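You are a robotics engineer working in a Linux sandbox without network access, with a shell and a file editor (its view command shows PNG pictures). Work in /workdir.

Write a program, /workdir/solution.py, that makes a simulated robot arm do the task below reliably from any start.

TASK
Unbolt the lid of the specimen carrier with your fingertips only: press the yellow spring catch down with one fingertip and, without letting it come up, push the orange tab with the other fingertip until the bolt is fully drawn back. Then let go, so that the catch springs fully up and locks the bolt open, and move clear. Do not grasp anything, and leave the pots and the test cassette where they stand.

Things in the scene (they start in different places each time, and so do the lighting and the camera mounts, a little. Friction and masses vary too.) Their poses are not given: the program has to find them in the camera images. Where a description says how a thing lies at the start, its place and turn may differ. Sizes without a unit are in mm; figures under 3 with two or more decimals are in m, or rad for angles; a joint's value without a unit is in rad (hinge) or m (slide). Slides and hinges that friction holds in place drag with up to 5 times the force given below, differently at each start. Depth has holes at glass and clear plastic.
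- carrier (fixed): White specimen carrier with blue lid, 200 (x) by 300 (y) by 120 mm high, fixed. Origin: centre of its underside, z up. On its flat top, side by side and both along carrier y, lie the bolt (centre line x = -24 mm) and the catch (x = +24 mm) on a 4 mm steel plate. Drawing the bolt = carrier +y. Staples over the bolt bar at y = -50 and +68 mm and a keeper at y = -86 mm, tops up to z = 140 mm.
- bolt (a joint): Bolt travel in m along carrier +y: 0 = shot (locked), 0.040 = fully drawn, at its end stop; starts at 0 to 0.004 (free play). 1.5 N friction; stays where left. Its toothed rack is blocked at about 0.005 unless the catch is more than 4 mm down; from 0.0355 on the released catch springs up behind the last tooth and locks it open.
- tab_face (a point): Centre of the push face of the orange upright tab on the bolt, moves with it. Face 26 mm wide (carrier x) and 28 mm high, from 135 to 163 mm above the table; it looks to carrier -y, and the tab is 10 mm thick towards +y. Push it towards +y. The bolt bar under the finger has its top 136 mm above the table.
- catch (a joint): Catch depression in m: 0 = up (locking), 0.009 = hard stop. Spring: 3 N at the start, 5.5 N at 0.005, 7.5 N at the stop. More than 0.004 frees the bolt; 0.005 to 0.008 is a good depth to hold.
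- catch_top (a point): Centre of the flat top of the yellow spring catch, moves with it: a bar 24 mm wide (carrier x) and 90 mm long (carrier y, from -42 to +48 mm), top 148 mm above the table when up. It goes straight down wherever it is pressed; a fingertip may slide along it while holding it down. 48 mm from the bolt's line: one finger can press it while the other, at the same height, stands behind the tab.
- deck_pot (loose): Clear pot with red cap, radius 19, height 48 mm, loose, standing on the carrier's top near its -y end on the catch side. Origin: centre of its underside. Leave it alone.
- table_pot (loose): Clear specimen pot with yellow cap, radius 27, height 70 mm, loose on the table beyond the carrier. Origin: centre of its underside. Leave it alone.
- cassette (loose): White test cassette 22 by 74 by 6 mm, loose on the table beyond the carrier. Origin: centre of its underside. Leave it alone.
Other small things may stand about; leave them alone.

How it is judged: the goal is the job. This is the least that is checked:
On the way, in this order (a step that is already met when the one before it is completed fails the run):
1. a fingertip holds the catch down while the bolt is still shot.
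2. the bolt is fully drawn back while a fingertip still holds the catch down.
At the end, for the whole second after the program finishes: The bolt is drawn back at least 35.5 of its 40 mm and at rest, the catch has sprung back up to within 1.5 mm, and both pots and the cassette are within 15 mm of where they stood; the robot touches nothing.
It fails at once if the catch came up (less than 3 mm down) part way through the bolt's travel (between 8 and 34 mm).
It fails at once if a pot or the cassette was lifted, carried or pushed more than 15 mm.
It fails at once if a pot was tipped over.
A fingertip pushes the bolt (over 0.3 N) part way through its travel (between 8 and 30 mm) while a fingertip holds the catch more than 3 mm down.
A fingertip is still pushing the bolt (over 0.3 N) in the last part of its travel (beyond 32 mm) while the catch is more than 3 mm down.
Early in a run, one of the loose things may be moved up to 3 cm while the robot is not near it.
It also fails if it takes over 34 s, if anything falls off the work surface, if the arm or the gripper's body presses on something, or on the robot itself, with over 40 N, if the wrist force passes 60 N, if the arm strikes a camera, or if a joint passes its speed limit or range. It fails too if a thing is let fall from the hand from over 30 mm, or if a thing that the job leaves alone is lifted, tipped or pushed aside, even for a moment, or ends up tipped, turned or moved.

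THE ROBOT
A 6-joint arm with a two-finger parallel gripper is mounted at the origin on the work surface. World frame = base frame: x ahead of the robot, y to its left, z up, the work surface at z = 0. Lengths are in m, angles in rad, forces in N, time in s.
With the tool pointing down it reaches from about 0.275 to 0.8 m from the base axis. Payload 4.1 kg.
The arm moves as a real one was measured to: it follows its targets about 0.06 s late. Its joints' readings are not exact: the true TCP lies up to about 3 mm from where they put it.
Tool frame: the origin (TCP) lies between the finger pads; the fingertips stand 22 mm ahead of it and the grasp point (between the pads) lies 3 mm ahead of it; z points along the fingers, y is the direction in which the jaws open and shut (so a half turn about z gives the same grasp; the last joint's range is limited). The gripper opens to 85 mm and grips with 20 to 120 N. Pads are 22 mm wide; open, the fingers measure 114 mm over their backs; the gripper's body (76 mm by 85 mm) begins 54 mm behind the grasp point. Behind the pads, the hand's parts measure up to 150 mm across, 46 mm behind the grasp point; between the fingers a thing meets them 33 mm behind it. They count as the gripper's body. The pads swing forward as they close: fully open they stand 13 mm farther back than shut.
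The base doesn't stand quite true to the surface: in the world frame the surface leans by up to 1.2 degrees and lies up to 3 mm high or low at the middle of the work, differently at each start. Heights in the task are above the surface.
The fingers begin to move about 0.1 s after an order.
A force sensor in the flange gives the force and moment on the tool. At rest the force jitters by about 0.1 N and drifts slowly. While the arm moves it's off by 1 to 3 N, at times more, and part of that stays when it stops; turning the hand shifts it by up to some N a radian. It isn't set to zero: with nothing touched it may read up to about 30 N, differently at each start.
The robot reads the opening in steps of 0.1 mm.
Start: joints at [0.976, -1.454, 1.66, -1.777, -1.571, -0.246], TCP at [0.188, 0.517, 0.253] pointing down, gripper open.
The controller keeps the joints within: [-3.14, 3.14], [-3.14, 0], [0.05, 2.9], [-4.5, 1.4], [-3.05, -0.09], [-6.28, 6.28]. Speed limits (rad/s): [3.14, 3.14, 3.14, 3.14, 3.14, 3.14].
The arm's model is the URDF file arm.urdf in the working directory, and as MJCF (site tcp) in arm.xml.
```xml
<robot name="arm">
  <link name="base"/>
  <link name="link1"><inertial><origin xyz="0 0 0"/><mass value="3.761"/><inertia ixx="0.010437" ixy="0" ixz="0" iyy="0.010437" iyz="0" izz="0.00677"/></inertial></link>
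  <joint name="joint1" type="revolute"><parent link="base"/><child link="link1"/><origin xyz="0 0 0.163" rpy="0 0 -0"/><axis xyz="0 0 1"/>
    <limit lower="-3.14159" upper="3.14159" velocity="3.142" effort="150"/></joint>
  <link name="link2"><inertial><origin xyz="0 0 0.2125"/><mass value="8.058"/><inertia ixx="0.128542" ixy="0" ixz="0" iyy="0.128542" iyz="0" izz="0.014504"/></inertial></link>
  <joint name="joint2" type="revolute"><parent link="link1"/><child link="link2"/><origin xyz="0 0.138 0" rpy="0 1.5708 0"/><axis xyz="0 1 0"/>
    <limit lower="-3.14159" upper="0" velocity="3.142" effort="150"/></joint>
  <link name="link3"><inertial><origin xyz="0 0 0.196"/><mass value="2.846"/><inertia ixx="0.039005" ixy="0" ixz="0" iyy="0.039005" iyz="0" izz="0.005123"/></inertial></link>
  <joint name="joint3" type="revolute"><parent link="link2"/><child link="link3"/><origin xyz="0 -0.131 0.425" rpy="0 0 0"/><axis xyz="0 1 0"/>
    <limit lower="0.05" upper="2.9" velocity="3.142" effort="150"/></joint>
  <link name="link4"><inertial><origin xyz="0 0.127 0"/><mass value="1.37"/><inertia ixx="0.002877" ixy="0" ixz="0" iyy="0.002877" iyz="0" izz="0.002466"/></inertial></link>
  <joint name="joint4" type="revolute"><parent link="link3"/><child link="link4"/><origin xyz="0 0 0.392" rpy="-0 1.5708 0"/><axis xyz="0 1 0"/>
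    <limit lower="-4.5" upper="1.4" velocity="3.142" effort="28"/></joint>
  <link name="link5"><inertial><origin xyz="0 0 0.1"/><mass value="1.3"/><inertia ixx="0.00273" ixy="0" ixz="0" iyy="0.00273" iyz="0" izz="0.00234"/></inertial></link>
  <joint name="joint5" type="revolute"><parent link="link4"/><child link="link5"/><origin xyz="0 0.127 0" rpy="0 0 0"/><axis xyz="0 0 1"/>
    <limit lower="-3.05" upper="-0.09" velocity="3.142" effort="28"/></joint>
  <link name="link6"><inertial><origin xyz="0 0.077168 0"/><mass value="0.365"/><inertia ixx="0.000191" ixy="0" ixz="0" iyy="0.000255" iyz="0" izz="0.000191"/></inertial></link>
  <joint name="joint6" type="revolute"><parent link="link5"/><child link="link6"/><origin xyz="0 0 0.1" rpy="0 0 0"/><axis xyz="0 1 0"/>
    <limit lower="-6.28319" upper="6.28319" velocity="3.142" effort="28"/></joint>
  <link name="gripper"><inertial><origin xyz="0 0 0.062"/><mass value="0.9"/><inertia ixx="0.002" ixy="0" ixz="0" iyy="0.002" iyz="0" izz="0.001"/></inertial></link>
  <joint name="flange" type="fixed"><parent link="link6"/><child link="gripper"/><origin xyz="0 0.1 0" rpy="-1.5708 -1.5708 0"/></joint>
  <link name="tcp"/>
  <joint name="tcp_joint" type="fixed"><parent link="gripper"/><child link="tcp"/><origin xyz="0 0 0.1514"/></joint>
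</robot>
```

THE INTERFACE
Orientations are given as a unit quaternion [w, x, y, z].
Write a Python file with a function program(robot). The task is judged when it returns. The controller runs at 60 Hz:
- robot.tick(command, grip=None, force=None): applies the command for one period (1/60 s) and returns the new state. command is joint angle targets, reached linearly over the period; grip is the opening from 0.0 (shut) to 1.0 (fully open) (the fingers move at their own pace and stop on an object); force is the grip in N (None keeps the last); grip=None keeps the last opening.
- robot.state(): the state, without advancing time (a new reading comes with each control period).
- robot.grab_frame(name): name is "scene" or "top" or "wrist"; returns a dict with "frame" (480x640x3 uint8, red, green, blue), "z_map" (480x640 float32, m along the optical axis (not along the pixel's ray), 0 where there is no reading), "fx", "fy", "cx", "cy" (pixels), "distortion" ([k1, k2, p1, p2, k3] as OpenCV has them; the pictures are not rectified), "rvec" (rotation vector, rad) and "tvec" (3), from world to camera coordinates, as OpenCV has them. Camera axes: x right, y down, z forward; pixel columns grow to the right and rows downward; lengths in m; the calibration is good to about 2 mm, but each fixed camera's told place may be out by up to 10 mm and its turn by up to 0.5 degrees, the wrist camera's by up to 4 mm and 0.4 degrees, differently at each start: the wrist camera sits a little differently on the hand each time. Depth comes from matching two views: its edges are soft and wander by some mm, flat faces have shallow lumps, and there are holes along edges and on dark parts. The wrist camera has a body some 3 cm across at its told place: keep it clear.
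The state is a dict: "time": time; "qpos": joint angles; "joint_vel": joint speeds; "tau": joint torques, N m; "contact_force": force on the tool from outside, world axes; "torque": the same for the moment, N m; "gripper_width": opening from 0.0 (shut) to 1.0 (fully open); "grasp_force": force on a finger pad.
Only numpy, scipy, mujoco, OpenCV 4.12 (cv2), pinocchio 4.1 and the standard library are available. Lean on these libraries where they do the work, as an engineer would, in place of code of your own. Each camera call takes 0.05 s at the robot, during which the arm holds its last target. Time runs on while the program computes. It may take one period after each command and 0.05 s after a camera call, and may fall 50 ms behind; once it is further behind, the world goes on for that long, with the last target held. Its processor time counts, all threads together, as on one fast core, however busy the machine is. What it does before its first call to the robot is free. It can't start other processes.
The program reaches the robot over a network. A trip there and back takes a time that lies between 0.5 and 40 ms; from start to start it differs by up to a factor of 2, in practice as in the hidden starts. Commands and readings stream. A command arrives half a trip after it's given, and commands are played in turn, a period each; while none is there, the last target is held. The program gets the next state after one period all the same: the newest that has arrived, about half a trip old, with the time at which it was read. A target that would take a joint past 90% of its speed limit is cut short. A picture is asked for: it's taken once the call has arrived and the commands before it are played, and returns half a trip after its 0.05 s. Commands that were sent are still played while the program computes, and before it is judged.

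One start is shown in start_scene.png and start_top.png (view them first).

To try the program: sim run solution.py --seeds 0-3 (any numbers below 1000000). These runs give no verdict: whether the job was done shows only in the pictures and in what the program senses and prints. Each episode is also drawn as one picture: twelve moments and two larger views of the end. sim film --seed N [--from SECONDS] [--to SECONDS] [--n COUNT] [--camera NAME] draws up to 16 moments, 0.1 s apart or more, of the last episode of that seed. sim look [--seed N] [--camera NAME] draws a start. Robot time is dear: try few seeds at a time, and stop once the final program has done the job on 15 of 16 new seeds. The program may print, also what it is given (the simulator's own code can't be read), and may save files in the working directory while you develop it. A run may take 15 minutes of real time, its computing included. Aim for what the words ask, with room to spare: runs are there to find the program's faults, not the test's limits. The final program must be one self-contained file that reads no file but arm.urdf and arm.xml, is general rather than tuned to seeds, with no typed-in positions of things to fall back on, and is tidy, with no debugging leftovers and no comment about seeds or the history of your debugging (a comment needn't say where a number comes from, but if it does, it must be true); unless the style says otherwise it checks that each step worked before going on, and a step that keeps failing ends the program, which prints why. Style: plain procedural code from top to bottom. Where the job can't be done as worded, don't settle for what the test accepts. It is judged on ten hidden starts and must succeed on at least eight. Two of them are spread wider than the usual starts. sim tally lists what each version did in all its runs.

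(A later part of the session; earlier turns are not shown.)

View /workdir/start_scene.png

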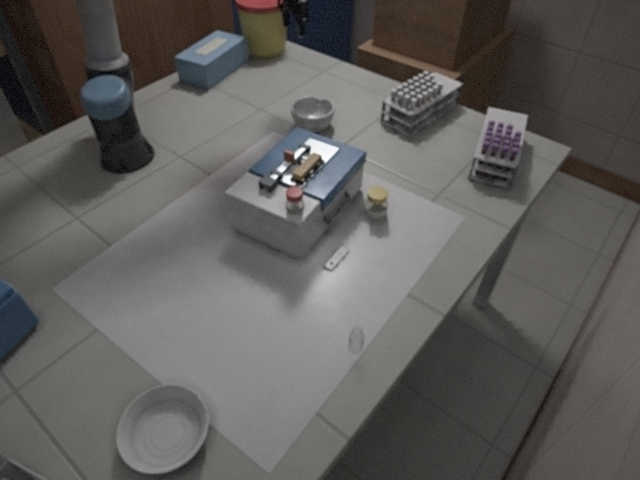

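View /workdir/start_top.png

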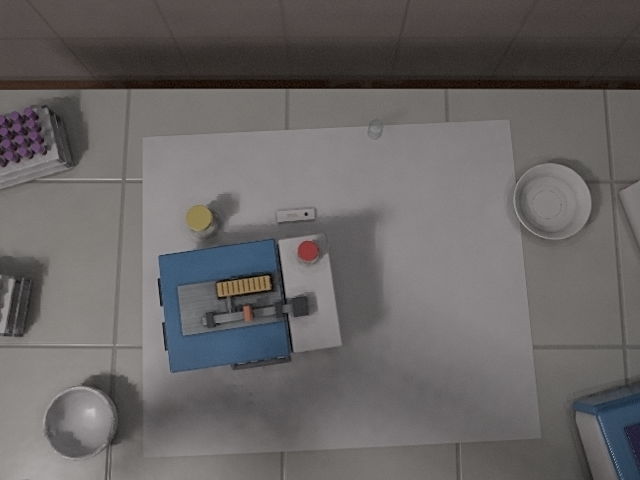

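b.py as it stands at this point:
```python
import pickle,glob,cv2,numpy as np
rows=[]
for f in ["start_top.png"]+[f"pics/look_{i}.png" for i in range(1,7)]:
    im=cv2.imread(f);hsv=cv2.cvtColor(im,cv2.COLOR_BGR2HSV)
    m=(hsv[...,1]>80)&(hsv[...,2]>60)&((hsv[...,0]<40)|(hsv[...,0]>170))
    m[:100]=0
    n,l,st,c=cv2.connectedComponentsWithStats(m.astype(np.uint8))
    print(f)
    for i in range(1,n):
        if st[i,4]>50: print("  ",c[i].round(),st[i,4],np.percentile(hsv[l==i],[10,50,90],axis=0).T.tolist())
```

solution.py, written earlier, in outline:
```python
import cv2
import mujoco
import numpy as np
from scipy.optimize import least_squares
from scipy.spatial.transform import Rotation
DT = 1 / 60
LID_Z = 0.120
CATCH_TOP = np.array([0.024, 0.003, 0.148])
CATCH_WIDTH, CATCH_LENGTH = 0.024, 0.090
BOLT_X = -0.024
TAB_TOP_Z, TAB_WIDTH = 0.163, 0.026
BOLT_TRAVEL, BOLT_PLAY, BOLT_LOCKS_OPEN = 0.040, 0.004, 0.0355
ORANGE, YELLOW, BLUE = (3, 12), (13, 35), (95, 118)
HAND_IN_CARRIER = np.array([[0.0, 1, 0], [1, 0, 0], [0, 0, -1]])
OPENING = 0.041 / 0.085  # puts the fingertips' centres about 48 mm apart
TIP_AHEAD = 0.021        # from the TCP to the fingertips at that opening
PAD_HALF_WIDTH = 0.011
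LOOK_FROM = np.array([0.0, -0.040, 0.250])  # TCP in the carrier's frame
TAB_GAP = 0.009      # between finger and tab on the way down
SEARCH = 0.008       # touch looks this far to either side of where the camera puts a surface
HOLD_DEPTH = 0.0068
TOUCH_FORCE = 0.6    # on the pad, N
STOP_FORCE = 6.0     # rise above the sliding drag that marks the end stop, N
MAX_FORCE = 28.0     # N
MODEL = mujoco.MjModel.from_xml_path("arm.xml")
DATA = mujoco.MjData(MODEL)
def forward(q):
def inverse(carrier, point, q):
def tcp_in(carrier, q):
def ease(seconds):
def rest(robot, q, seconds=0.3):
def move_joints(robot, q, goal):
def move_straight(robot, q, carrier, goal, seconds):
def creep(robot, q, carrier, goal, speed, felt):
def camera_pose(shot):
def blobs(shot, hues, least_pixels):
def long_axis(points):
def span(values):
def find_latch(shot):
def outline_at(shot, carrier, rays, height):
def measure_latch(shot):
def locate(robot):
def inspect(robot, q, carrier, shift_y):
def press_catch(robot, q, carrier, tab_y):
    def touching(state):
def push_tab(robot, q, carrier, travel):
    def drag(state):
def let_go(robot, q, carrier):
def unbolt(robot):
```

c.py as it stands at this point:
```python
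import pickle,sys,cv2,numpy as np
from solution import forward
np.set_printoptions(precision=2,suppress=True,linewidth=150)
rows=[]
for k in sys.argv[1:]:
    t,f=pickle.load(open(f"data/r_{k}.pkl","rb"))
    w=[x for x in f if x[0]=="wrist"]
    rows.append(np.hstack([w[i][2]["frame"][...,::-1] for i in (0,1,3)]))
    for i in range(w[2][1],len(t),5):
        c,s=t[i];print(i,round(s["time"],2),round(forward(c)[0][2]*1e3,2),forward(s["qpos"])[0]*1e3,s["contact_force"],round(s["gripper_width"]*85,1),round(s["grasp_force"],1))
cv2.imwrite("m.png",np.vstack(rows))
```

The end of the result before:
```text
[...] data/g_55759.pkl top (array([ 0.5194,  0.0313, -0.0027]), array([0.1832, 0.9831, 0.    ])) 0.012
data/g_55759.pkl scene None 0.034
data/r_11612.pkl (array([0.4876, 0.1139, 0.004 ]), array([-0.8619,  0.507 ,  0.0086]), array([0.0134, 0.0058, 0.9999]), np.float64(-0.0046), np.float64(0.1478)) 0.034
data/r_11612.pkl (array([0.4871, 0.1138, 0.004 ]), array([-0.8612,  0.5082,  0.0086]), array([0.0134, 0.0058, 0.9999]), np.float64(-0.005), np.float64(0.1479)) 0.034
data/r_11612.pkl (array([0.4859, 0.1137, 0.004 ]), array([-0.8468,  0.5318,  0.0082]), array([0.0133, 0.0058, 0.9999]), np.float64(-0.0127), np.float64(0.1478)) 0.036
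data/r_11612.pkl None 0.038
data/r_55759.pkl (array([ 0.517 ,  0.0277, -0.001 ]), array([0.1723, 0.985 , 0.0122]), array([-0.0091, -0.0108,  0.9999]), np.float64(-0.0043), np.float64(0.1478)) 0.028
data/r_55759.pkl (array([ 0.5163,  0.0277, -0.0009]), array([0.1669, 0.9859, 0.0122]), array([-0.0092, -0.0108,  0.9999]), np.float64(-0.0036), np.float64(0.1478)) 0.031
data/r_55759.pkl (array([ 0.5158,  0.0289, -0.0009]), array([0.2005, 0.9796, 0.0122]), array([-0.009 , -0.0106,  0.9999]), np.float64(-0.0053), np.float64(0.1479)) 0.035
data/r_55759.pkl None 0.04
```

```bash
cd /workdir; rm data/r_*; cat solution.py logtail.py > dev.py; sim run dev.py --seeds 1-3
```

```text
seed 1: ran (20.77 s)
  peaks (forces smoothed over 0.04 s; joint_speed as a share of its limit): {'wrist_N': 16.82, 'joint_speed': 0.38}
  printed:
    catch felt -0.0 mm from where it was seen
    catch held 6.5 mm down with 6.3 N
    slid against 11.5 N, stopped by 18.9 N, -0.3 mm from the full travel
    tab at -4.2 33.4 moved 37.6 mm, catch +0.1 mm below its rest height
    done: the bolt is drawn and locked open
    log 11612
seed 2: ran (19.43 s)
  peaks (forces smoothed over 0.04 s; joint_speed as a share of its limit): {'wrist_N': 17.95, 'joint_speed': 0.34}
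  printed:
    catch felt +1.1 mm from where it was seen
    catch held 6.5 mm down with 5.9 N
    slid against 8.2 N, stopped by 15.6 N, +0.7 mm from the full travel
    tab at -3.7 32.7 moved 36.4 mm, catch -0.0 mm below its rest height
    done: the bolt is drawn and locked open
    log 55759
seed 3: ran (19.32 s)
  peaks (forces smoothed over 0.04 s; joint_speed as a share of its limit): {'wrist_N': 14.92, 'joint_speed': 0.36}
  printed:
    catch felt -1.1 mm from where it was seen
    catch held 6.3 mm down with 5.8 N
    slid against 8.7 N, stopped by 15.5 N, -2.9 mm from the full travel
    tab at -3.3 33.1 moved 36.3 mm, catch +0.0 mm below its rest height
    done: the bolt is drawn and locked open
    log 11570
seed 1 drawn, picture: /workdir/pics/film_9_1.png
seed 2 drawn, picture: /workdir/pics/film_9_2.png
seed 3 drawn, picture: /workdir/pics/film_9_3.png
3 run
```

View /workdir/pics/film_9_1.png

```bash
cd /workdir; cat > c.py <<'E'
import pickle,sys,cv2,numpy as np
from solution import *
rows=[];pl=[]
for k in sys.argv[1:]:
    t,f=pickle.load(open(f"data/r_{k}.pkl","rb"))
    w=[x for x in f if x[0]=="wrist"]
    rows.append(np.hstack([w[i][2]["frame"][...,::-1] for i in (0,1,-1)]))
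    car=measure_latch(w[1][2])[0]
    seg=t[w[1][1]:w[-1][1]]
    P=np.array([tcp_in(car,s["qpos"]) for c,s in seg])*1e3
    F=np.array([s["contact_force"] for c,s in seg]);F=(F-F[70])@car[1]
    G=np.array([s["grasp_force"] for c,s in seg])
    im=np.full((400,1800,3),255,np.uint8);X=np.arange(len(seg))*1800/len(seg)
    for v in range(-5,30,5):
        cv2.line(im,(0,330-v*12),(1800,330-v*12),(220,220,220));cv2.putText(im,str(v),(0,330-v*12),0,.4,(0,0,0))
    for y,c in((F[:,0],(200,200,0)),(-F[:,1],(0,0,255)),(F[:,2],(255,0,0)),(G,(0,160,0)),((P[:,1]+25)/2,(0,0,0)),(P[:,2]-160,(200,0,200))):
        cv2.polylines(im,[np.c_[X,330-12*y].astype(np.int32)],False,c,1,cv2.LINE_AA)
    pl.append(im)
cv2.imwrite("m.png",np.vstack(rows));cv2.imwrite("p.png",np.vstack(pl))
E
python c.py 11612 55759 11570
```

View /workdir/p.png

View /workdir/m.png

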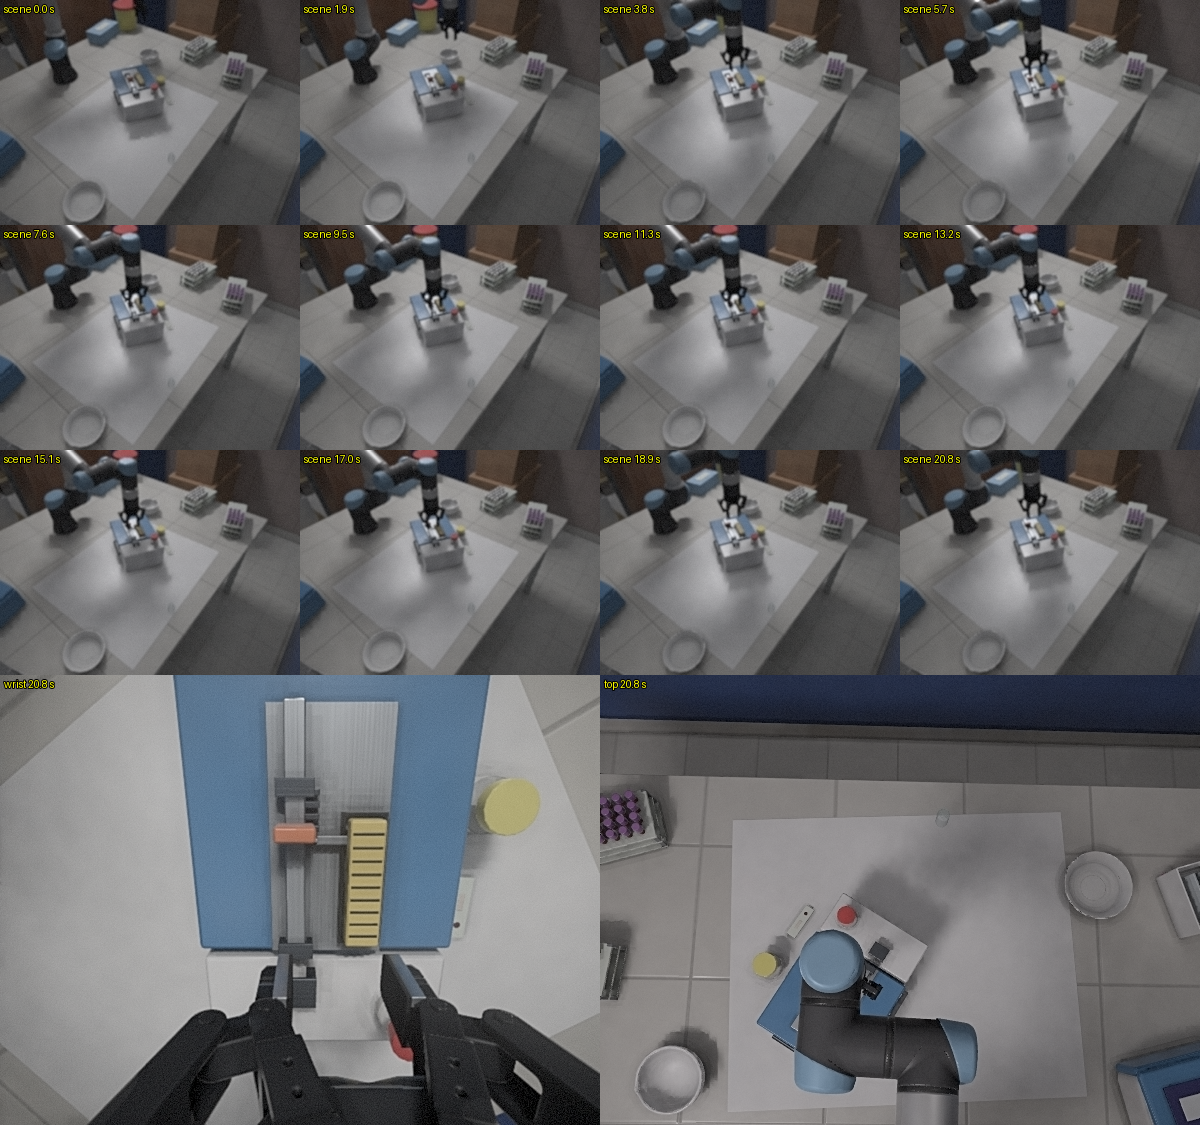

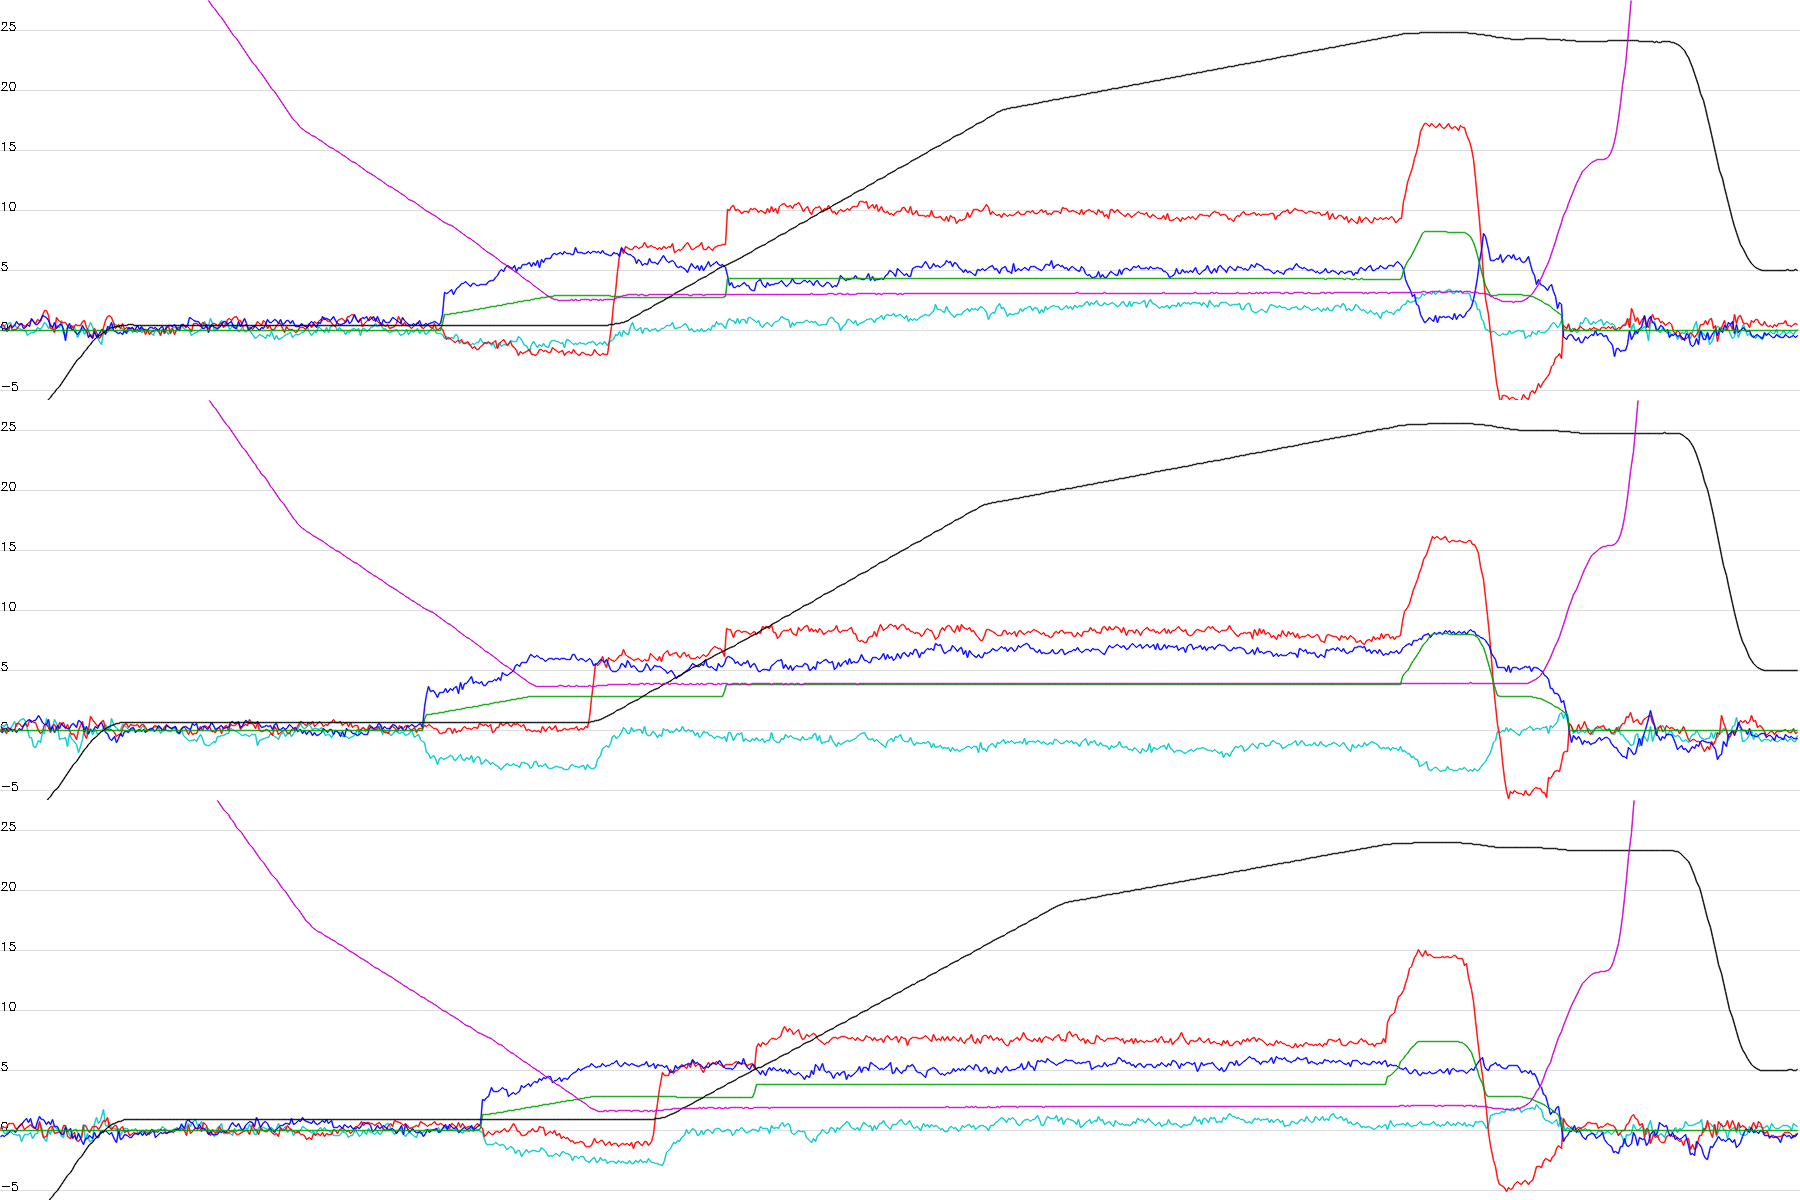

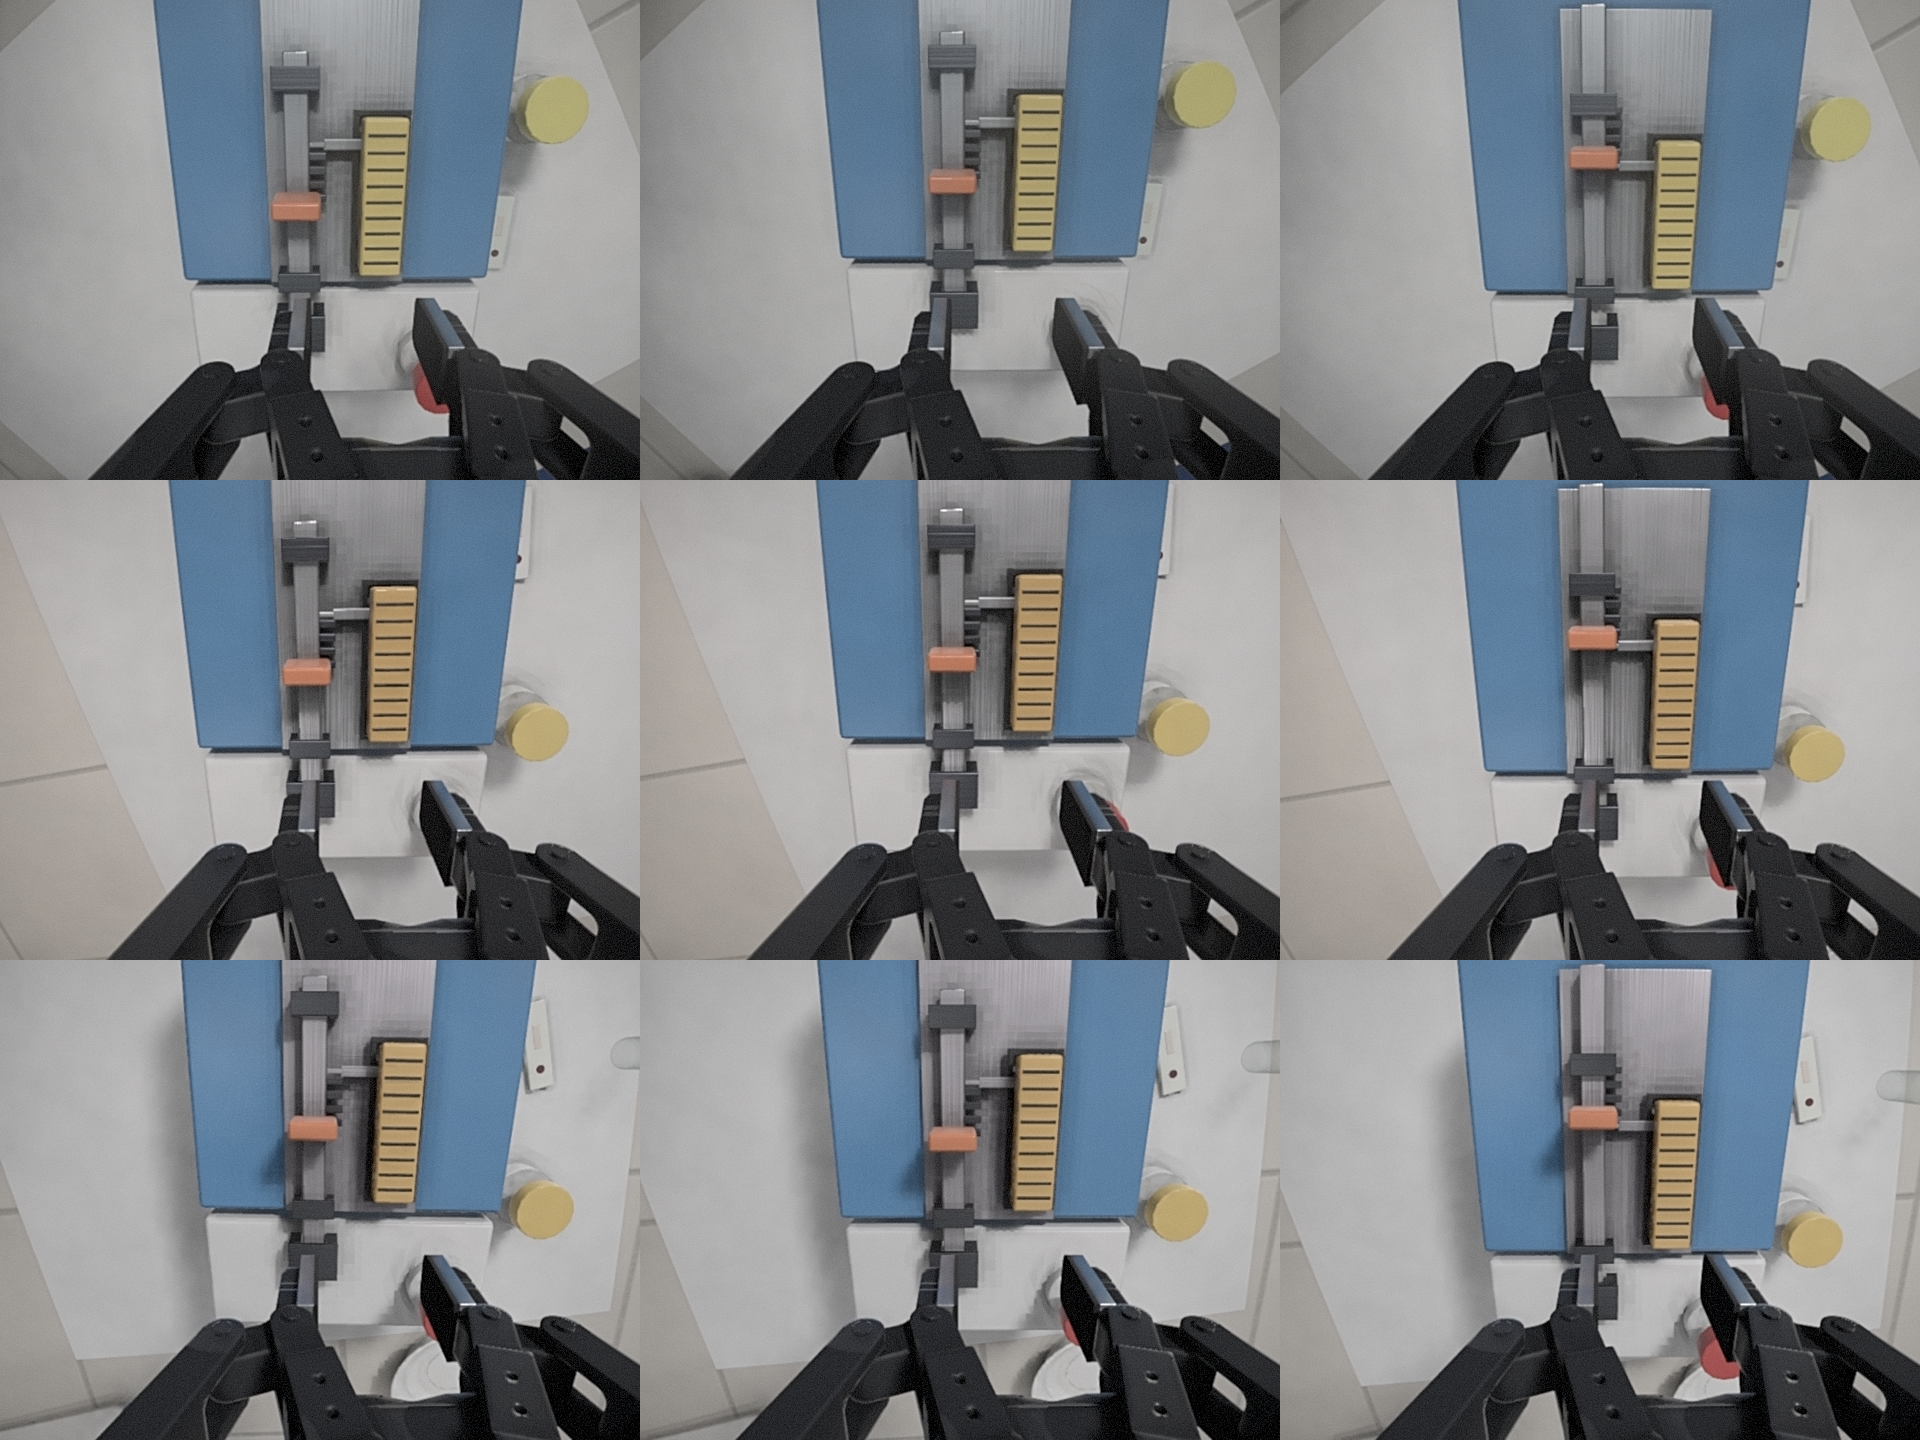

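```bash
cd /workdir; for s in $(seq 100 135); do sim look --seed $s --camera top; done > looks.txt; cat > b.py <<'E'
import cv2,numpy as np
ims=[]
for l in open("looks.txt"):
    f=l.split()[-1]
    im=cv2.imread(f);hsv=cv2.cvtColor(cv2.GaussianBlur(im,(3,3),0),cv2.COLOR_BGR2HSV)
    m=cv2.inRange(hsv,(0,55,35),(40,255,255))
    m=cv2.morphologyEx(m,cv2.MORPH_CLOSE,np.ones((5,5),np.uint8));m=cv2.morphologyEx(m,cv2.MORPH_OPEN,np.ones((3,3),np.uint8))
    n,lab,st,c=cv2.connectedComponentsWithStats(m)
    o=[]
    for i in range(1,n):
        if 40<st[i,4]<1500:
            r=sorted(cv2.minAreaRect(np.argwhere(lab==i))[1])
            if (45<r[1]<75 and 10<r[0]<30) or (st[i,4]<220 and 3<np.median(hsv[lab==i][:,0])<13): o.append((int(st[i,4]),np.round(r).tolist(),np.percentile(hsv[lab==i][:,0],[5,50,95]).round().tolist(),np.median(hsv[lab==i][:,1:],axis=0).tolist()))
    print(f[-11:],o)
    im[m>0]=(im[m>0]*0.5+np.array([0,127,0])).astype(np.uint8);ims.append(cv2.resize(im,(320,240),interpolation=cv2.INTER_AREA))
cv2.imwrite("m.png",np.vstack([np.hstack(ims[i:i+6]) for i in range(0,36,6)]))
E
python b.py
```

View /workdir/m.png

```text
/look_8.png [(865, [17.0, 54.0], [16.0, 18.0, 19.0], [87.0, 112.0]), (135, [10.0, 16.0], [4.0, 7.0, 8.0], [84.0, 118.0])]
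/look_9.png [(874, [17.0, 54.0], [20.0, 21.0, 22.0], [94.0, 108.0]), (133, [9.0, 15.0], [7.0, 8.0, 9.0], [93.0, 109.0])]
look_10.png [(874, [16.0, 56.0], [16.0, 18.0, 18.0], [88.0, 106.0]), (129, [9.0, 17.0], [4.0, 7.0, 8.0], [85.0, 104.0])]
look_11.png [(893, [17.0, 56.0], [16.0, 18.0, 18.0], [104.0, 85.0]), (165, [10.0, 17.0], [6.0, 8.0, 9.0], [92.0, 80.0])]
look_12.png [(914, [17.0, 56.0], [19.0, 20.0, 21.0], [99.0, 115.0]), (155, [11.0, 17.0], [5.0, 8.0, 8.0], [94.0, 116.0])]
look_13.png [(757, [15.0, 52.0], [19.0, 20.0, 20.0], [93.0, 108.0]), (136, [9.0, 15.0], [5.0, 8.0, 8.0], [89.0, 98.0])]
look_14.png [(911, [17.0, 57.0], [17.0, 18.0, 19.0], [101.0, 105.0]), (142, [10.0, 16.0], [4.0, 7.0, 8.0], [89.5, 106.5])]
look_15.png [(842, [17.0, 53.0], [17.0, 18.0, 19.0], [96.0, 117.0]), (114, [8.0, 15.0], [6.0, 7.0, 8.0], [86.0, 117.0])]
look_16.png [(810, [15.0, 55.0], [17.0, 19.0, 19.0], [98.0, 106.0]), (125, [7.0, 16.0], [5.0, 7.0, 8.0], [85.0, 102.0])]
look_17.png [(960, [18.0, 58.0], [19.0, 21.0, 21.0], [99.0, 111.0]), (136, [8.0, 17.0], [5.0, 8.0, 8.0], [94.5, 115.0])]
look_18.png [(783, [15.0, 53.0], [17.0, 18.0, 18.0], [99.0, 113.0]), (128, [8.0, 16.0], [6.0, 8.0, 8.0], [90.5, 112.5])]
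look_19.png [(907, [17.0, 55.0], [18.0, 20.0, 21.0], [98.0, 122.0]), (141, [10.0, 16.0], [5.0, 8.0, 9.0], [90.0, 116.0])]
look_20.png [(964, [18.0, 58.0], [19.0, 20.0, 20.0], [100.0, 108.0]), (158, [10.0, 18.0], [5.0, 8.0, 8.0], [90.0, 100.5])]
look_21.png [(974, [18.0, 56.0], [15.0, 18.0, 19.0], [92.0, 120.0]), (135, [8.0, 16.0], [4.0, 6.0, 8.0], [90.0, 118.0])]
look_22.png [(793, [15.0, 54.0], [16.0, 18.0, 19.0], [101.0, 97.0]), (152, [10.0, 16.0], [4.0, 7.0, 8.0], [88.0, 104.0])]
look_23.png [(753, [15.0, 55.0], [19.0, 21.0, 21.0], [77.0, 111.0]), (134, [8.0, 17.0], [4.0, 7.0, 8.0], [82.5, 104.0])]
look_24.png [(917, [17.0, 57.0], [14.0, 18.0, 18.0], [86.0, 109.0]), (127, [9.0, 16.0], [4.0, 7.0, 7.0], [86.0, 119.0])]
look_25.png [(913, [17.0, 55.0], [20.0, 21.0, 21.0], [98.0, 109.0]), (141, [9.0, 16.0], [5.0, 7.0, 8.0], [94.0, 107.0])]
look_26.png [(885, [17.0, 54.0], [19.0, 21.0, 22.0], [96.0, 118.0]), (159, [11.0, 17.0], [5.0, 7.0, 8.0], [92.0, 105.0])]
look_27.png [(963, [17.0, 56.0], [15.0, 18.0, 18.0], [101.0, 117.0]), (136, [8.0, 16.0], [4.0, 7.0, 8.0], [93.0, 128.0])]
look_28.png [(913, [17.0, 54.0], [17.0, 18.0, 19.0], [97.0, 111.0]), (135, [9.0, 15.0], [4.0, 7.0, 8.0], [95.0, 108.0])]
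look_29.png [(903, [17.0, 56.0], [17.0, 19.0, 19.0], [90.0, 94.0]), (149, [9.0, 17.0], [5.0, 8.0, 8.0], [86.0, 90.0])]
look_30.png [(835, [16.0, 56.0], [17.0, 18.0, 19.0], [87.0, 97.0]), (141, [9.0, 16.0], [6.0, 7.0, 8.0], [81.0, 97.0])]
look_31.png [(905, [17.0, 58.0], [18.0, 19.0, 20.0], [101.0, 109.0]), (165, [10.0, 17.0], [7.0, 8.0, 9.0], [92.0, 104.0])]
look_32.png [(978, [18.0, 57.0], [15.0, 18.0, 19.0], [98.0, 114.0]), (148, [9.0, 17.0], [5.0, 8.0, 8.0], [91.0, 115.0])]
look_33.png [(892, [17.0, 56.0], [15.0, 18.0, 18.0], [84.0, 98.0]), (122, [9.0, 16.0], [2.0, 6.0, 7.0], [81.5, 107.0])]
look_34.png [(781, [15.0, 55.0], [19.0, 20.0, 21.0], [94.0, 112.0]), (118, [8.0, 16.0], [3.0, 7.0, 8.0], [86.5, 111.0])]
look_35.png [(892, [17.0, 56.0], [16.0, 17.0, 18.0], [93.0, 100.0]), (128, [9.0, 17.0], [4.0, 7.0, 8.0], [88.0, 103.0])]
look_36.png [(883, [17.0, 54.0], [16.0, 19.0, 19.0], [95.0, 116.0]), (132, [9.0, 16.0], [5.0, 7.0, 8.0], [89.0, 111.0])]
look_37.png [(917, [17.0, 57.0], [17.0, 19.0, 19.0], [98.0, 119.0]), (134, [9.0, 17.0], [5.0, 7.0, 8.0], [91.0, 113.0])]
look_38.png [(930, [17.0, 58.0], [17.0, 18.0, 19.0], [98.0, 98.0]), (145, [9.0, 17.0], [6.0, 8.0, 9.0], [90.0, 104.0])]
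look_39.png [(847, [17.0, 54.0], [17.0, 18.0, 19.0], [102.0, 106.0]), (133, [9.0, 16.0], [5.0, 7.0, 8.0], [96.0, 108.0])]
look_40.png [(869, [17.0, 55.0], [19.0, 20.0, 21.0], [97.0, 106.0]), (126, [9.0, 16.0], [5.0, 7.0, 8.0], [89.0, 103.0])]
look_41.png [(858, [16.0, 56.0], [15.0, 18.0, 19.0], [96.0, 101.0]), (128, [8.0, 15.0], [4.0, 7.0, 8.0], [88.0, 102.0])]
look_42.png [(904, [17.0, 55.0], [19.0, 20.0, 20.0], [98.0, 115.0]), (136, [9.0, 15.0], [6.0, 8.0, 8.0], [90.0, 109.0])]
look_43.png [(914, [17.0, 57.0], [17.0, 18.0, 18.0], [100.0, 98.0]), (180, [11.0, 18.0], [5.0, 8.0, 9.0], [92.0, 103.5])]
```

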